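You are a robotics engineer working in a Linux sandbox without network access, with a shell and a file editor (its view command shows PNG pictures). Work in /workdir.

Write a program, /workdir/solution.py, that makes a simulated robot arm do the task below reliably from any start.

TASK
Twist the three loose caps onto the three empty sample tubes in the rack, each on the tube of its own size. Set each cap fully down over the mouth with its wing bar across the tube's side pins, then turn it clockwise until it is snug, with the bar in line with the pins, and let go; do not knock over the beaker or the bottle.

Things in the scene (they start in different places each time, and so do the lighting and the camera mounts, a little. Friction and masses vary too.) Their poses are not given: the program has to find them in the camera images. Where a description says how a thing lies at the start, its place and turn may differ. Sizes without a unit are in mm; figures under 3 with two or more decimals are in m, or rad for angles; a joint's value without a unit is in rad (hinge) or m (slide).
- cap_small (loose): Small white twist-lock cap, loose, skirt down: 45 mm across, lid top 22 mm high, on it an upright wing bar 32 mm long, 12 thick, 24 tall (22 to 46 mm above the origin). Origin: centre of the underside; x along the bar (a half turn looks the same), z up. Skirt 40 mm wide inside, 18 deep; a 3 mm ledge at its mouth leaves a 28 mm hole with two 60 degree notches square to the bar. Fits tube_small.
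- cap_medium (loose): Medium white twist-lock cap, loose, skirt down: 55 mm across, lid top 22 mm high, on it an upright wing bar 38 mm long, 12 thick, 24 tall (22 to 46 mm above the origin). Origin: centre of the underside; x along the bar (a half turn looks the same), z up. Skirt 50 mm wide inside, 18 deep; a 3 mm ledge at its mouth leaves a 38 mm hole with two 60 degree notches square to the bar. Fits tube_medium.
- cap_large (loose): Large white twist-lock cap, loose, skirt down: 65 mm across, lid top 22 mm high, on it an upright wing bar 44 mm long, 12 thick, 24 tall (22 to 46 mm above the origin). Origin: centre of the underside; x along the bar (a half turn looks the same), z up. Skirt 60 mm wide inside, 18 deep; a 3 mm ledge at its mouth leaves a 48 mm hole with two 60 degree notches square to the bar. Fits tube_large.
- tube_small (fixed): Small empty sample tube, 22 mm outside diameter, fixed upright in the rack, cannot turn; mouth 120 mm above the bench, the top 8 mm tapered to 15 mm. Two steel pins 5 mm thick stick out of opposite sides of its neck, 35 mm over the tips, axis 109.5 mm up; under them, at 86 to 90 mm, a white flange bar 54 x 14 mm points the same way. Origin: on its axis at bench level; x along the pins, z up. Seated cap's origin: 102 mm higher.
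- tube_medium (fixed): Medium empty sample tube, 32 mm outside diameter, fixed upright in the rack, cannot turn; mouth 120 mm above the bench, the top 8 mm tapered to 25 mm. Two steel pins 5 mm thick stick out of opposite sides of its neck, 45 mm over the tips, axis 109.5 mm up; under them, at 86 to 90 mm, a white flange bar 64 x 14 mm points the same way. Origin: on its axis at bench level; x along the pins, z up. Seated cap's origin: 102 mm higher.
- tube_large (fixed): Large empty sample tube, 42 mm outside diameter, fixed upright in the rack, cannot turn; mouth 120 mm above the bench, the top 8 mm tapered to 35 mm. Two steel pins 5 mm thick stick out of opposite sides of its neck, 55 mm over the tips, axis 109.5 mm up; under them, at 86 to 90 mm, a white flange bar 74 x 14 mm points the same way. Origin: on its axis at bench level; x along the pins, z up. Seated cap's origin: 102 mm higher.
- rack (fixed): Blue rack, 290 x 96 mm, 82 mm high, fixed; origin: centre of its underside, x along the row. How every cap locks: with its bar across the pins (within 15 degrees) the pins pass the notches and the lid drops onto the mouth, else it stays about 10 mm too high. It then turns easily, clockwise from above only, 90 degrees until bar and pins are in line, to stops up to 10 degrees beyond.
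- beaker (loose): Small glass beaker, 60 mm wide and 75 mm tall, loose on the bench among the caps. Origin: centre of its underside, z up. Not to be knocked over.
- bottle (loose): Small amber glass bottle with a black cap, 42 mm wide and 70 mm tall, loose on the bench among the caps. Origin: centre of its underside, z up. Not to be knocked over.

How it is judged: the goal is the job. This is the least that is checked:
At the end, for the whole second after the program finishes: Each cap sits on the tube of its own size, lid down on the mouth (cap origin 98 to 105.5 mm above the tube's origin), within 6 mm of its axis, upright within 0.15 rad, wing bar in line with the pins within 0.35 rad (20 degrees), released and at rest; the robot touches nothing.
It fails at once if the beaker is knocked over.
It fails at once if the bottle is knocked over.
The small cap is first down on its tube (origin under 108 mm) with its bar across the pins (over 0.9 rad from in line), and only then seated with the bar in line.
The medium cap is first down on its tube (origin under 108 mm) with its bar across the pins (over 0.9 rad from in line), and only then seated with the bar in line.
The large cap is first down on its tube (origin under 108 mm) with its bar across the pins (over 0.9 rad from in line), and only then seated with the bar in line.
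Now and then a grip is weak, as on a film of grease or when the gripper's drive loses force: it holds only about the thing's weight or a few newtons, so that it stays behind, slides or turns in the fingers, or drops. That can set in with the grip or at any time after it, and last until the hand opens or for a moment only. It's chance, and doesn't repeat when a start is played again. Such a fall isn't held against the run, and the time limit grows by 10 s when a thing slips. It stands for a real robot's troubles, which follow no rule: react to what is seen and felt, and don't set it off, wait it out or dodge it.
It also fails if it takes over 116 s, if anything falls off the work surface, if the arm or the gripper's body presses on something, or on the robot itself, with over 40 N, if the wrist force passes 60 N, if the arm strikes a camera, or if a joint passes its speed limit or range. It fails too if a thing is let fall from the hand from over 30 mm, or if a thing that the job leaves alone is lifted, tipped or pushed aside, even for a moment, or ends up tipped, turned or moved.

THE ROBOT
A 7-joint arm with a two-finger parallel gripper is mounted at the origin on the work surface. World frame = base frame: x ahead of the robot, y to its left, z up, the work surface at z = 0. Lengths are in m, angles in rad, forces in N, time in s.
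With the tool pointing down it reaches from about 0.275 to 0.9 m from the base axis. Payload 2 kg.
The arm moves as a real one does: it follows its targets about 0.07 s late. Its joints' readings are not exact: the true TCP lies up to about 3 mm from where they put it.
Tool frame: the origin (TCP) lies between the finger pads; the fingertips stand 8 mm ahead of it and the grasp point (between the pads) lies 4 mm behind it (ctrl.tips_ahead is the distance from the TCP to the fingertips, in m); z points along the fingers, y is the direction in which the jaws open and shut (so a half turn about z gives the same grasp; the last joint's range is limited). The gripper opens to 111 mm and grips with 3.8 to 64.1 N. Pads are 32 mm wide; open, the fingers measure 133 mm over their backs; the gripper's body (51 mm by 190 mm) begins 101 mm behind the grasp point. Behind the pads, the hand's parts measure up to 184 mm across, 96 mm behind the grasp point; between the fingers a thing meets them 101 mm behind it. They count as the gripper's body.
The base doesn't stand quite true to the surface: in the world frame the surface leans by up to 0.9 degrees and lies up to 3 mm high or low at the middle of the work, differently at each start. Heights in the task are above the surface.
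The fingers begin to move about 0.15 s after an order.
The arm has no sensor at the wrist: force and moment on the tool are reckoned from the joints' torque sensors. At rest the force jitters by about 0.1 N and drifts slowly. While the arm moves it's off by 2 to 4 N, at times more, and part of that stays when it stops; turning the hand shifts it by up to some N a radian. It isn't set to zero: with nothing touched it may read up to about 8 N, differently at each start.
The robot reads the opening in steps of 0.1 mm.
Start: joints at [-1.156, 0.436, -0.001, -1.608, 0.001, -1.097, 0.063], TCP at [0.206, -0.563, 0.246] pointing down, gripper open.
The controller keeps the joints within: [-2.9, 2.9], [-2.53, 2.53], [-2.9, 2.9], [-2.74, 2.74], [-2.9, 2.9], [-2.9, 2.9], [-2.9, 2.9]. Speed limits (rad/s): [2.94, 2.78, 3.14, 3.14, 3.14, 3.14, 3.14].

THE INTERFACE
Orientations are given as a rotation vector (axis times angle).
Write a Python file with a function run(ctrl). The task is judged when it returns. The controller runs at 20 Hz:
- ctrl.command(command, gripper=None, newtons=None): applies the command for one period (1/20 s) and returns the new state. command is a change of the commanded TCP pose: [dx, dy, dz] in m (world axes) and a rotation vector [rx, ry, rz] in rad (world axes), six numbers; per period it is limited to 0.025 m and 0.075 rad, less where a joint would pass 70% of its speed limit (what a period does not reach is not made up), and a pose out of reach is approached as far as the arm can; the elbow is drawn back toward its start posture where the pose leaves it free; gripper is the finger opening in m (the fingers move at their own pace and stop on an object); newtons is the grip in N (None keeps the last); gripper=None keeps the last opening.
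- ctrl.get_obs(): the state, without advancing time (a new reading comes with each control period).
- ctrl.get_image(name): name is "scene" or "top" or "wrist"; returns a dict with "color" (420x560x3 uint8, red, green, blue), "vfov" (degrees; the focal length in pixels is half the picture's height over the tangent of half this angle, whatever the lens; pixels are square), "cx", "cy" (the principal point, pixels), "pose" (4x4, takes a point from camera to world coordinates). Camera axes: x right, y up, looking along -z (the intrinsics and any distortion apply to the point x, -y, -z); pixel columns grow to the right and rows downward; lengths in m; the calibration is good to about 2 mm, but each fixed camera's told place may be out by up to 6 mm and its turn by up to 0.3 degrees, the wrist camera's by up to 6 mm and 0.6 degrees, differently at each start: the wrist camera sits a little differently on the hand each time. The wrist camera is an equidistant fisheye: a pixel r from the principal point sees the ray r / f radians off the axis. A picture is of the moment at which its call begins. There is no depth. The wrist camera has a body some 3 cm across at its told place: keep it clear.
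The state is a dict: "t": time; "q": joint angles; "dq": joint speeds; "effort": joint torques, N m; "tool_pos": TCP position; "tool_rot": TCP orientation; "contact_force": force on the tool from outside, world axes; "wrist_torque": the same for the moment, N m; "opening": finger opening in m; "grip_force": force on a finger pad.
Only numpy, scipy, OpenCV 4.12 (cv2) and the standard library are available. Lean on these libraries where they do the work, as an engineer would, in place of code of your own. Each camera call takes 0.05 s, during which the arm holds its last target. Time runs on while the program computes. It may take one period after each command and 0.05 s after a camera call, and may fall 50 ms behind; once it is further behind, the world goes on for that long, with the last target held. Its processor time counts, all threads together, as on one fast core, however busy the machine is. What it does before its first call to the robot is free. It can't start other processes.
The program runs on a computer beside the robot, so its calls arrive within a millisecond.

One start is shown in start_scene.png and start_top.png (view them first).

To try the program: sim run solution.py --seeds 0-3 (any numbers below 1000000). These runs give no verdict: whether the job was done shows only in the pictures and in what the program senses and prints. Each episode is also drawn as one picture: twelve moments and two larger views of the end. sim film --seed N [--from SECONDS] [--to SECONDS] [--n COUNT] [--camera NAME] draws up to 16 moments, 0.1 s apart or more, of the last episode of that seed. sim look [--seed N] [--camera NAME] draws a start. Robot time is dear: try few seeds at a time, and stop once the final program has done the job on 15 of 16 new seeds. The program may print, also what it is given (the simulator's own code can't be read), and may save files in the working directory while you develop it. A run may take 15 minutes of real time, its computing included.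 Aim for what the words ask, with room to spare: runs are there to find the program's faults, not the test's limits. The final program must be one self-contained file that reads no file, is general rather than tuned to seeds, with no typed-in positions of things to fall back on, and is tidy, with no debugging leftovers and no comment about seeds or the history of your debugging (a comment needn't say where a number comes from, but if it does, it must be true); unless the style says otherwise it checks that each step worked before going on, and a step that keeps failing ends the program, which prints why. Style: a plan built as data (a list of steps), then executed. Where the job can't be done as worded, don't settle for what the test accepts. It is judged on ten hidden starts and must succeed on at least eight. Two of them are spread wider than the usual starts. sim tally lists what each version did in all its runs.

View /workdir/start_scene.png

View /workdir/start_top.png

```bash
cd /workdir; ls -la; sim --help; sim run --help; sim look --help; sim film --help; nproc; python3 -c "import scipy,numpy,sys;print(scipy.__version__,numpy.__version__,sys.version)"
```

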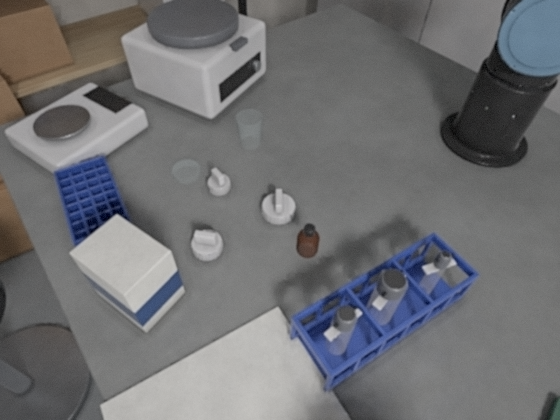

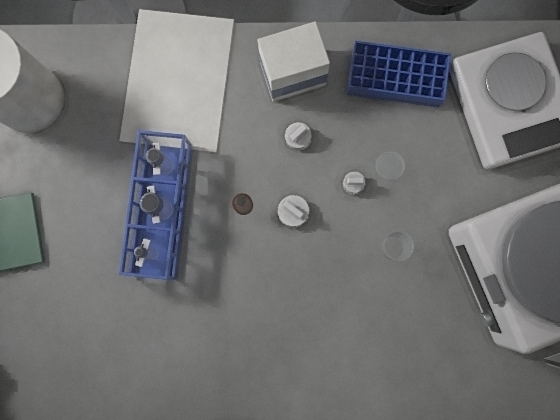

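```text
total 596
drwxr-xr-x  3 agent agent   4096 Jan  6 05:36 .
drwxr-xr-x 23 root  root    4096 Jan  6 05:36 ..
drwxr-xr-x  2 agent agent   4096 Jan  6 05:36 pics
-rw-r--r--  1 agent agent 311277 Jan  1  1970 start_scene.png
-rw-r--r--  1 agent agent 283197 Jan  1  1970 start_top.png
usage: sim [-h] {run,look,film,tally} ...

positional arguments:
  {run,look,film,tally}

options:
  -h, --help            show this help message and exit
usage: sim run [-h] [--seeds SEEDS] [--film] program

positional arguments:
  program

options:
  -h, --help     show this help message and exit
  --seeds SEEDS
  --film
usage: sim look [-h] [--seed SEED] [--camera CAMERA]

options:
  -h, --help       show this help message and exit
  --seed SEED
  --camera CAMERA
usage: sim film [-h] [--seed SEED] [--from START] [--to STOP] [--n N]
                [--camera CAMERA]

options:
  -h, --help       show this help message and exit
  --seed SEED
  --from START
  --to STOP
  --n N
  --camera CAMERA
4
1.16.1 2.3.5 3.13.15 (main, Aug  5 2026, 12:25:43) [GCC 15.3.0]
```

```bash
cd /workdir; for s in 1 2 3 4 5 6; do sim look --seed $s --camera top; done; sim look --seed 1 --camera wrist; sim look --seed 2; ls pics
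cat > probe0.py <<'E'
import numpy as np, pickle
def run(ctrl):
    o=ctrl.get_obs(); print(o, ctrl.tips_ahead, [a for a in dir(ctrl) if a[0]!='_'])
    for n in ("scene","top","wrist"):
        im=ctrl.get_image(n); print(n,{k:v for k,v in im.items() if k!='color'})
E
sim run probe0.py --seeds 0
```

```text
picture: /workdir/pics/look_1.png
picture: /workdir/pics/look_2.png
picture: /workdir/pics/look_3.png
picture: /workdir/pics/look_4.png
picture: /workdir/pics/look_5.png
picture: /workdir/pics/look_6.png
picture: /workdir/pics/look_7.png
picture: /workdir/pics/look_8.png
look_1.png
look_2.png
look_3.png
look_4.png
look_5.png
look_6.png
look_7.png
look_8.png
seed 0: ran (1.45 s)
  peaks (forces smoothed over 0.04 s; joint_speed as a share of its limit): {'wrist_N': 0.02, 'joint_speed': 0.0}
  printed:
    {'t': 0.0, 'q': array([-1.15559794e+00,  4.36297136e-01, -1.12733378e-03, -1.60900574e+00,
            7.26256636e-04, -1.09713885e+00,  6.30052817e-02]), 'dq': array([-9.82868376e-04, -5.18631532e-04, -6.99754144e-04, -4.49954766e-05,
            3.54501842e-04,  1.49343295e-03,  3.15526670e-04]), 'effort': array([ -2.16663605, -47.42780195,  -3.91931228,  16.80254676,
            -1.6086556 ,   0.6748258 ,   0.1390519 ]), 'tool_pos': array([ 0.20612261, -0.56301926,  0.24616193]), 'tool_rot': array([-2.57455843e+00,  1.79932449e+00,  9.99974205e-04]), 'contact_force': array([ 2.18695564,  2.96394476, -4.88554604]), 'wrist_torque': array([ 0.49163185, -0.14289859,  0.13199519]), 'grip_force': 0.0, 'opening': 0.11114199999999999} 0.008 ['MotionError', 'command', 'get_image', 'get_obs', 'tips_ahead']
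    scene {'vfov': 56.20110792239829, 'cx': 275.37154183876015, 'cy': 203.67336387854562, 'pose': array([[-0.78147348, -0.47473256,  0.40488048,  0.83608786],
           [ 0.62379281, -0.60847702,  0.49054893,  0.28035418],
           [ 0.01348092,  0.63591251,  0.77164341,  0.64249407],
           [ 0.        ,  0.        ,  0.        ,  1.        ]])}
    top {'vfov': 40.47407392304476, 'cx': 280.66671843668627, 'cy': 220.41094873251245, 'pose': array([[-0.00733105,  0.99160333, -0.12910883,  0.38162995],
           [-0.9999527 , -0.00809485, -0.00539214, -0.13017771],
           [-0.00639198,  0.12906319,  0.99161577,  1.17000054],
           [ 0.        ,  0.        ,  0.        ,  1.        ]])}
    wrist {'vfov': 65.70646984690485, 'cx': 281.65489223140395, 'cy': 207.2201128510311, 'pose': array([[-9.39267989e-01,  3.31412916e-01,  8.91129811e-02,
             2.47240061e-01],
           [-3.43184562e-01, -9.07028708e-01, -2.43973932e-01,
            -6.36123415e-01],
           [-2.80801945e-05, -2.59739104e-01,  9.65678827e-01,
             4.33797381e-01],
           [ 0.00000000e+00,  0.00000000e+00,  0.00000000e+00,
             1.00000000e+00]])}
1 run
```

```bash
cd /workdir; python3 -c "
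import cv2,numpy as np
I=[cv2.imread(f'pics/look_{i}.png') for i in range(1,9)]
print([i.shape for i in I])
I=[cv2.resize(i,(560,420)) for i in I]
cv2.imwrite('m.png',np.vstack([np.hstack(I[:3]),np.hstack(I[3:6]),np.hstack(I[6:]+[I[0]*0])]))"
```

View /workdir/m.png

```text
[(420, 560, 3), (420, 560, 3), (420, 560, 3), (420, 560, 3), (420, 560, 3), (420, 560, 3), (420, 560, 3), (420, 560, 3)]
```

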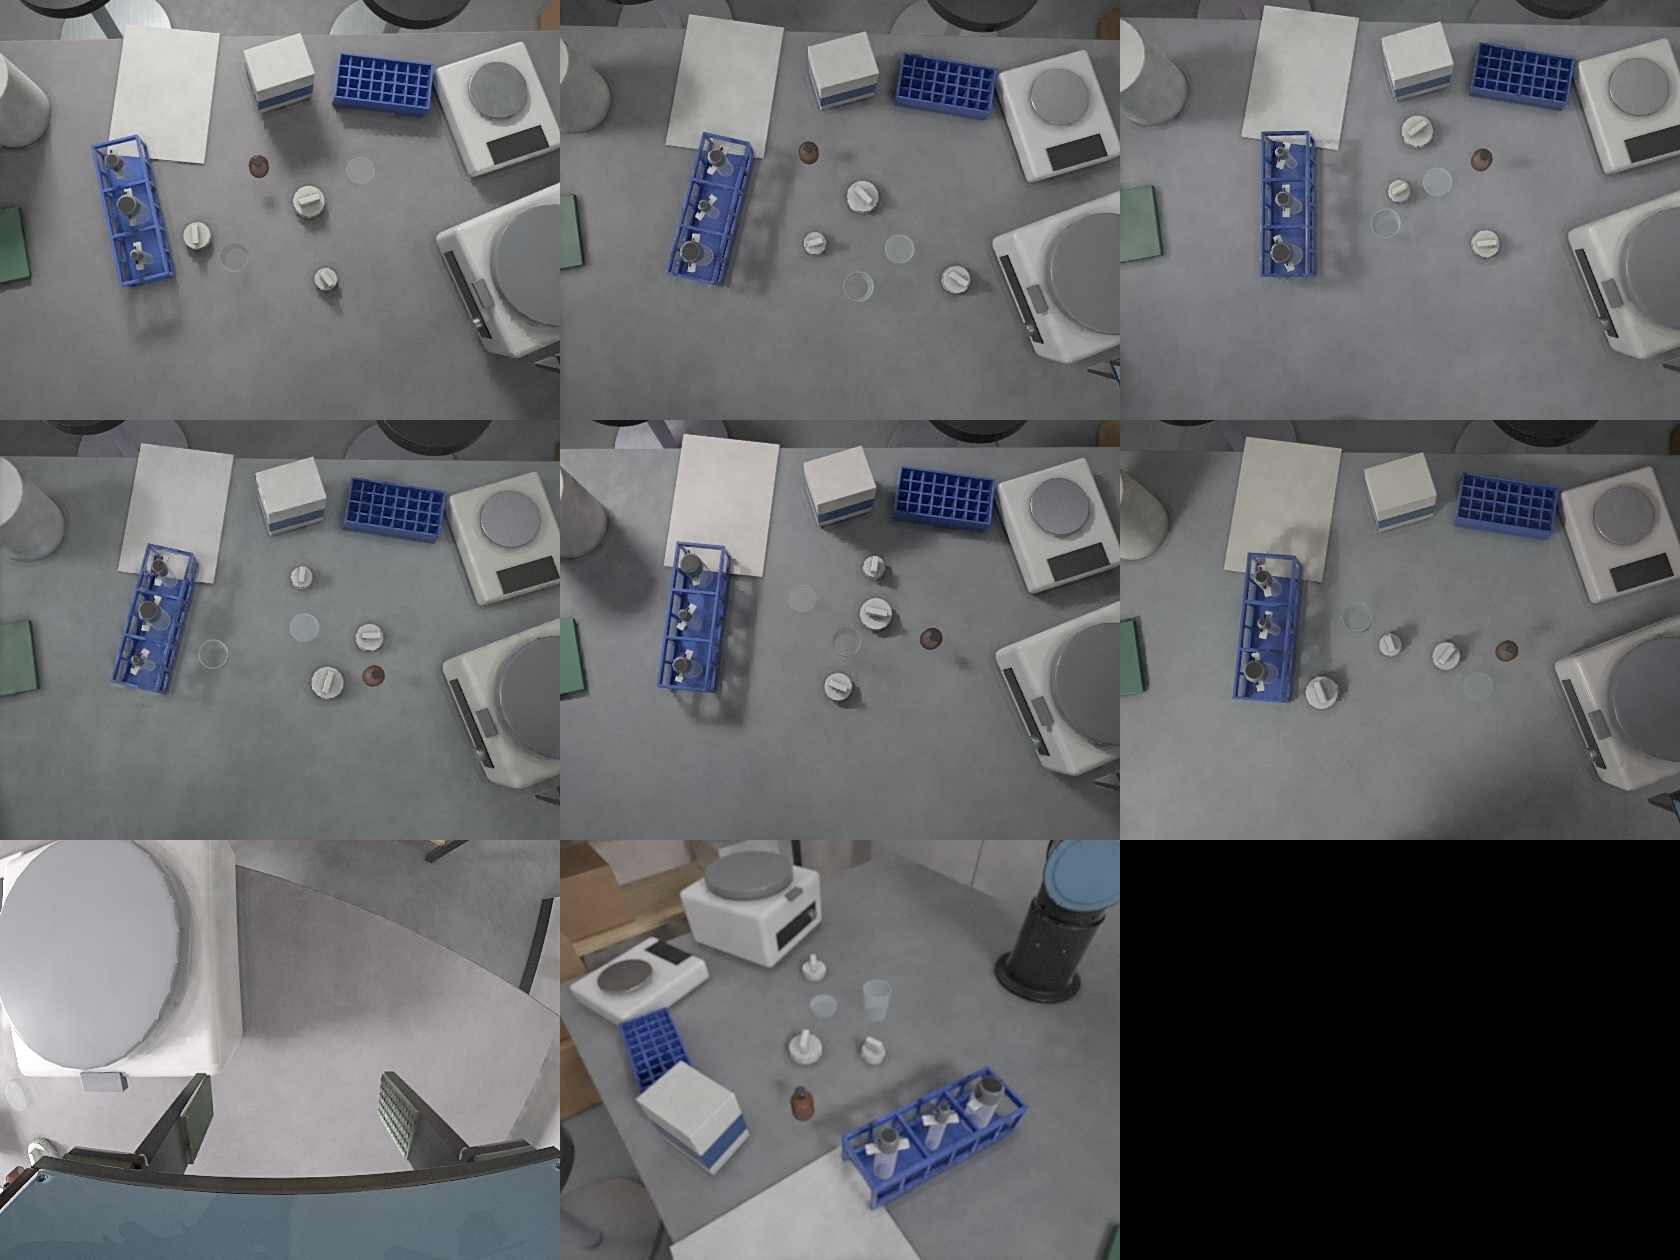

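```bash
cd /workdir; mkdir -p data; cat > probe1.py <<'E'
import numpy as np, pickle, cv2, time, os
from scipy.spatial.transform import Rotation as Ro
def down(yaw): return Ro.from_euler('z',yaw)*Ro.from_euler('x',np.pi)
def run(ctrl):
    log=[]
    o=ctrl.get_obs(); P=o['tool_pos'].copy(); R=Ro.from_rotvec(o['tool_rot'])
    def snap(n):
        im=ctrl.get_image(n); log.append((n,im,ctrl.get_obs()))
    def go(p,yaw,g=None):
        nonlocal P,R
        p=np.array(p); dr=(down(yaw)*R.inv()).as_rotvec(); dp=p-P
        n=int(max(np.linalg.norm(dp)/0.018,np.linalg.norm(dr)/0.06)*1.5)+2
        s=np.linspace(0,1,n+1); s=np.diff(s*s*(3-2*s))
        for k in s: ctrl.command(np.r_[dp*k,dr*k],g)
        P=p;R=down(yaw)
        for i in range(8):
            o=ctrl.command(np.zeros(6))
        print(round(o['t'],2),(o['tool_pos']-P).round(4),(Ro.from_rotvec(o['tool_rot'])*R.inv()).as_rotvec().round(4),o['q'].round(2),o['contact_force'].round(1),o['opening'])
    snap('top');snap('scene');snap('wrist')
    print(R.as_matrix().round(2))
    go([0.40,-0.2,0.25],0.0,0.04);snap('wrist')
    go([0.45,-0.1,0.2],0.0);snap('wrist')
    go([0.52,-0.1,0.12],0.0);snap('wrist')
    go([0.52,0.0,0.2],0.0);snap('wrist')
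    go([0.52,0.15,0.22],0.0);snap('wrist')
    go([0.52,0.15,0.16],0.0);snap('wrist')
    go([0.52,0.15,0.16],1.57);snap('wrist')
    go([0.52,0.15,0.16],0.0)
    go([0.52,0.15,0.16],-1.57,0.012);snap('wrist');snap('scene')
    pickle.dump(log,open(f'data/p1_{len(os.listdir("data"))}.pk','wb'))
E
sim run probe1.py --seeds 0-1; python3 -c "
import cv2,numpy as np,pickle
L=pickle.load(open('data/p1_0.pk','rb'))
I=[l[1]['color'][...,::-1] for l in L[3:]]
cv2.imwrite('m.png',np.vstack([np.hstack(I[:3]),np.hstack(I[3:6]),np.hstack(I[6:9])]))"
```

View /workdir/m.png

```text
seed 0: ran (16.2 s)
  peaks (forces smoothed over 0.04 s; joint_speed as a share of its limit): {'wrist_N': 2.44, 'joint_speed': 0.34}
  printed:
    [[ 0.34 -0.94 -0.  ]
     [-0.94 -0.34  0.  ]
     [-0.   -0.   -1.  ]]
    2.35 [-0.0002 -0.0012  0.0002] [-0.0006 -0.001  -0.0012] [-0.54  0.14  0.18 -2.01 -0.03 -0.99 -0.34] [-5.8  0.5 -6.6] 0.040015999999999996
    3.4 [-0.0002 -0.0021  0.0012] [-0.001  -0.0023 -0.0034] [-0.27  0.23  0.16 -2.04 -0.05 -0.87 -0.08] [-5.8 -0.3 -5.4] 0.040015999999999996
    4.35 [ 0.0012 -0.0009  0.0035] [-0.0015 -0.0073 -0.0003] [-0.2   0.45  0.11 -1.95 -0.07 -0.74 -0.05] [-6.1  0.1 -6. ] 0.040015999999999996
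    5.4 [-0.0004 -0.0024 -0.0008] [-0.0003  0.0013 -0.0038] [ 0.01  0.34  0.08 -1.89 -0.03 -0.92  0.11] [-6.5 -0.5 -5.1] 0.040015999999999996
    6.55 [ 0.0005 -0.0026  0.0004] [-0.0006 -0.001  -0.0038] [ 0.28  0.35  0.08 -1.81 -0.04 -0.98  0.39] [-5.8  0.1 -5.3] 0.040015999999999996
    7.35 [ 0.0007 -0.0004  0.002 ] [ 0.0008 -0.0037 -0.0002] [ 0.31  0.42  0.05 -1.87 -0.03 -0.85  0.38] [-6.1 -0.1 -6.1] 0.040015999999999996
    9.85 [ 0.0002 -0.0001  0.0004] [ 0.0011 -0.0007  0.0005] [ 0.19  0.4   0.21 -1.91 -0.11 -0.84 -1.11] [ -3.5 -11.6  -5. ] 0.040015999999999996
    12.35 [ 0.     -0.0006  0.0002] [-0.0002 -0.0001 -0.0006] [ 0.48  0.48 -0.18 -1.82  0.11 -0.86  0.25] [-5.5 -0.  -5.7] 0.040015999999999996
    14.8 [ 0.0002 -0.0006  0.0005] [-0.0006 -0.0001 -0.0005] [ 0.6   0.53 -0.35 -1.77  0.22 -0.88  1.72] [ 3.9  2.1 -5.4] 0.011956
seed 1: ran (16.2 s)
  peaks (forces smoothed over 0.04 s; joint_speed as a share of its limit): {'wrist_N': 2.44, 'joint_speed': 0.34}
  printed:
    [[ 0.34 -0.94  0.  ]
     [-0.94 -0.34  0.  ]
     [-0.   -0.   -1.  ]]
    2.35 [-0.0003 -0.0008 -0.0001] [-0.0006 -0.0002 -0.0012] [-0.54  0.14  0.18 -2.01 -0.03 -0.99 -0.34] [ 1.9  2.4 -1.5] 0.040015999999999996
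    3.4 [-0.0004 -0.0017  0.0009] [-0.001  -0.0016 -0.0034] [-0.27  0.23  0.16 -2.04 -0.05 -0.87 -0.08] [ 2.1  3.  -0.8] 0.040015999999999996
    4.35 [ 0.0011 -0.0005  0.0032] [-0.0015 -0.0065 -0.0003] [-0.2   0.45  0.11 -1.95 -0.07 -0.74 -0.05] [ 1.3  2.9 -2. ] 0.040015999999999996
    5.4 [-0.0006 -0.002  -0.001 ] [-0.0003  0.0021 -0.0038] [ 0.01  0.34  0.08 -1.89 -0.03 -0.92  0.11] [ 2.5  3.3 -0.3] 0.040015999999999996
    6.55 [ 0.0004 -0.0023  0.0001] [-0.0007 -0.0002 -0.0038] [ 0.28  0.35  0.08 -1.81 -0.04 -0.98  0.39] [ 1.3  3.2 -1.6] 0.040015999999999996
    7.35 [0.0005 0.     0.0017] [ 0.0007 -0.0029 -0.0001] [ 0.32  0.42  0.05 -1.87 -0.03 -0.85  0.38] [ 2.1  1.8 -1.4] 0.040015999999999996
    9.85 [-0.0001  0.0002  0.0001] [ 0.     -0.0002  0.0005] [ 0.19  0.4   0.21 -1.91 -0.11 -0.84 -1.11] [-4.4  6.1 -0.7] 0.040015999999999996
    12.35 [ 0.     -0.0001 -0.    ] [-0.0001  0.0003 -0.0006] [ 0.48  0.48 -0.18 -1.82  0.11 -0.86  0.25] [ 2.5  1.3 -1.4] 0.040015999999999996
    14.8 [ 0.     -0.0002  0.0002] [ 0.0002 -0.0001 -0.0005] [ 0.6   0.53 -0.35 -1.78  0.23 -0.88  1.72] [-1.6 -3.3 -1.6] 0.011956
seed 0 drawn, picture: /workdir/pics/film_3_0.png
seed 1 drawn, picture: /workdir/pics/film_3_1.png
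2 run
```

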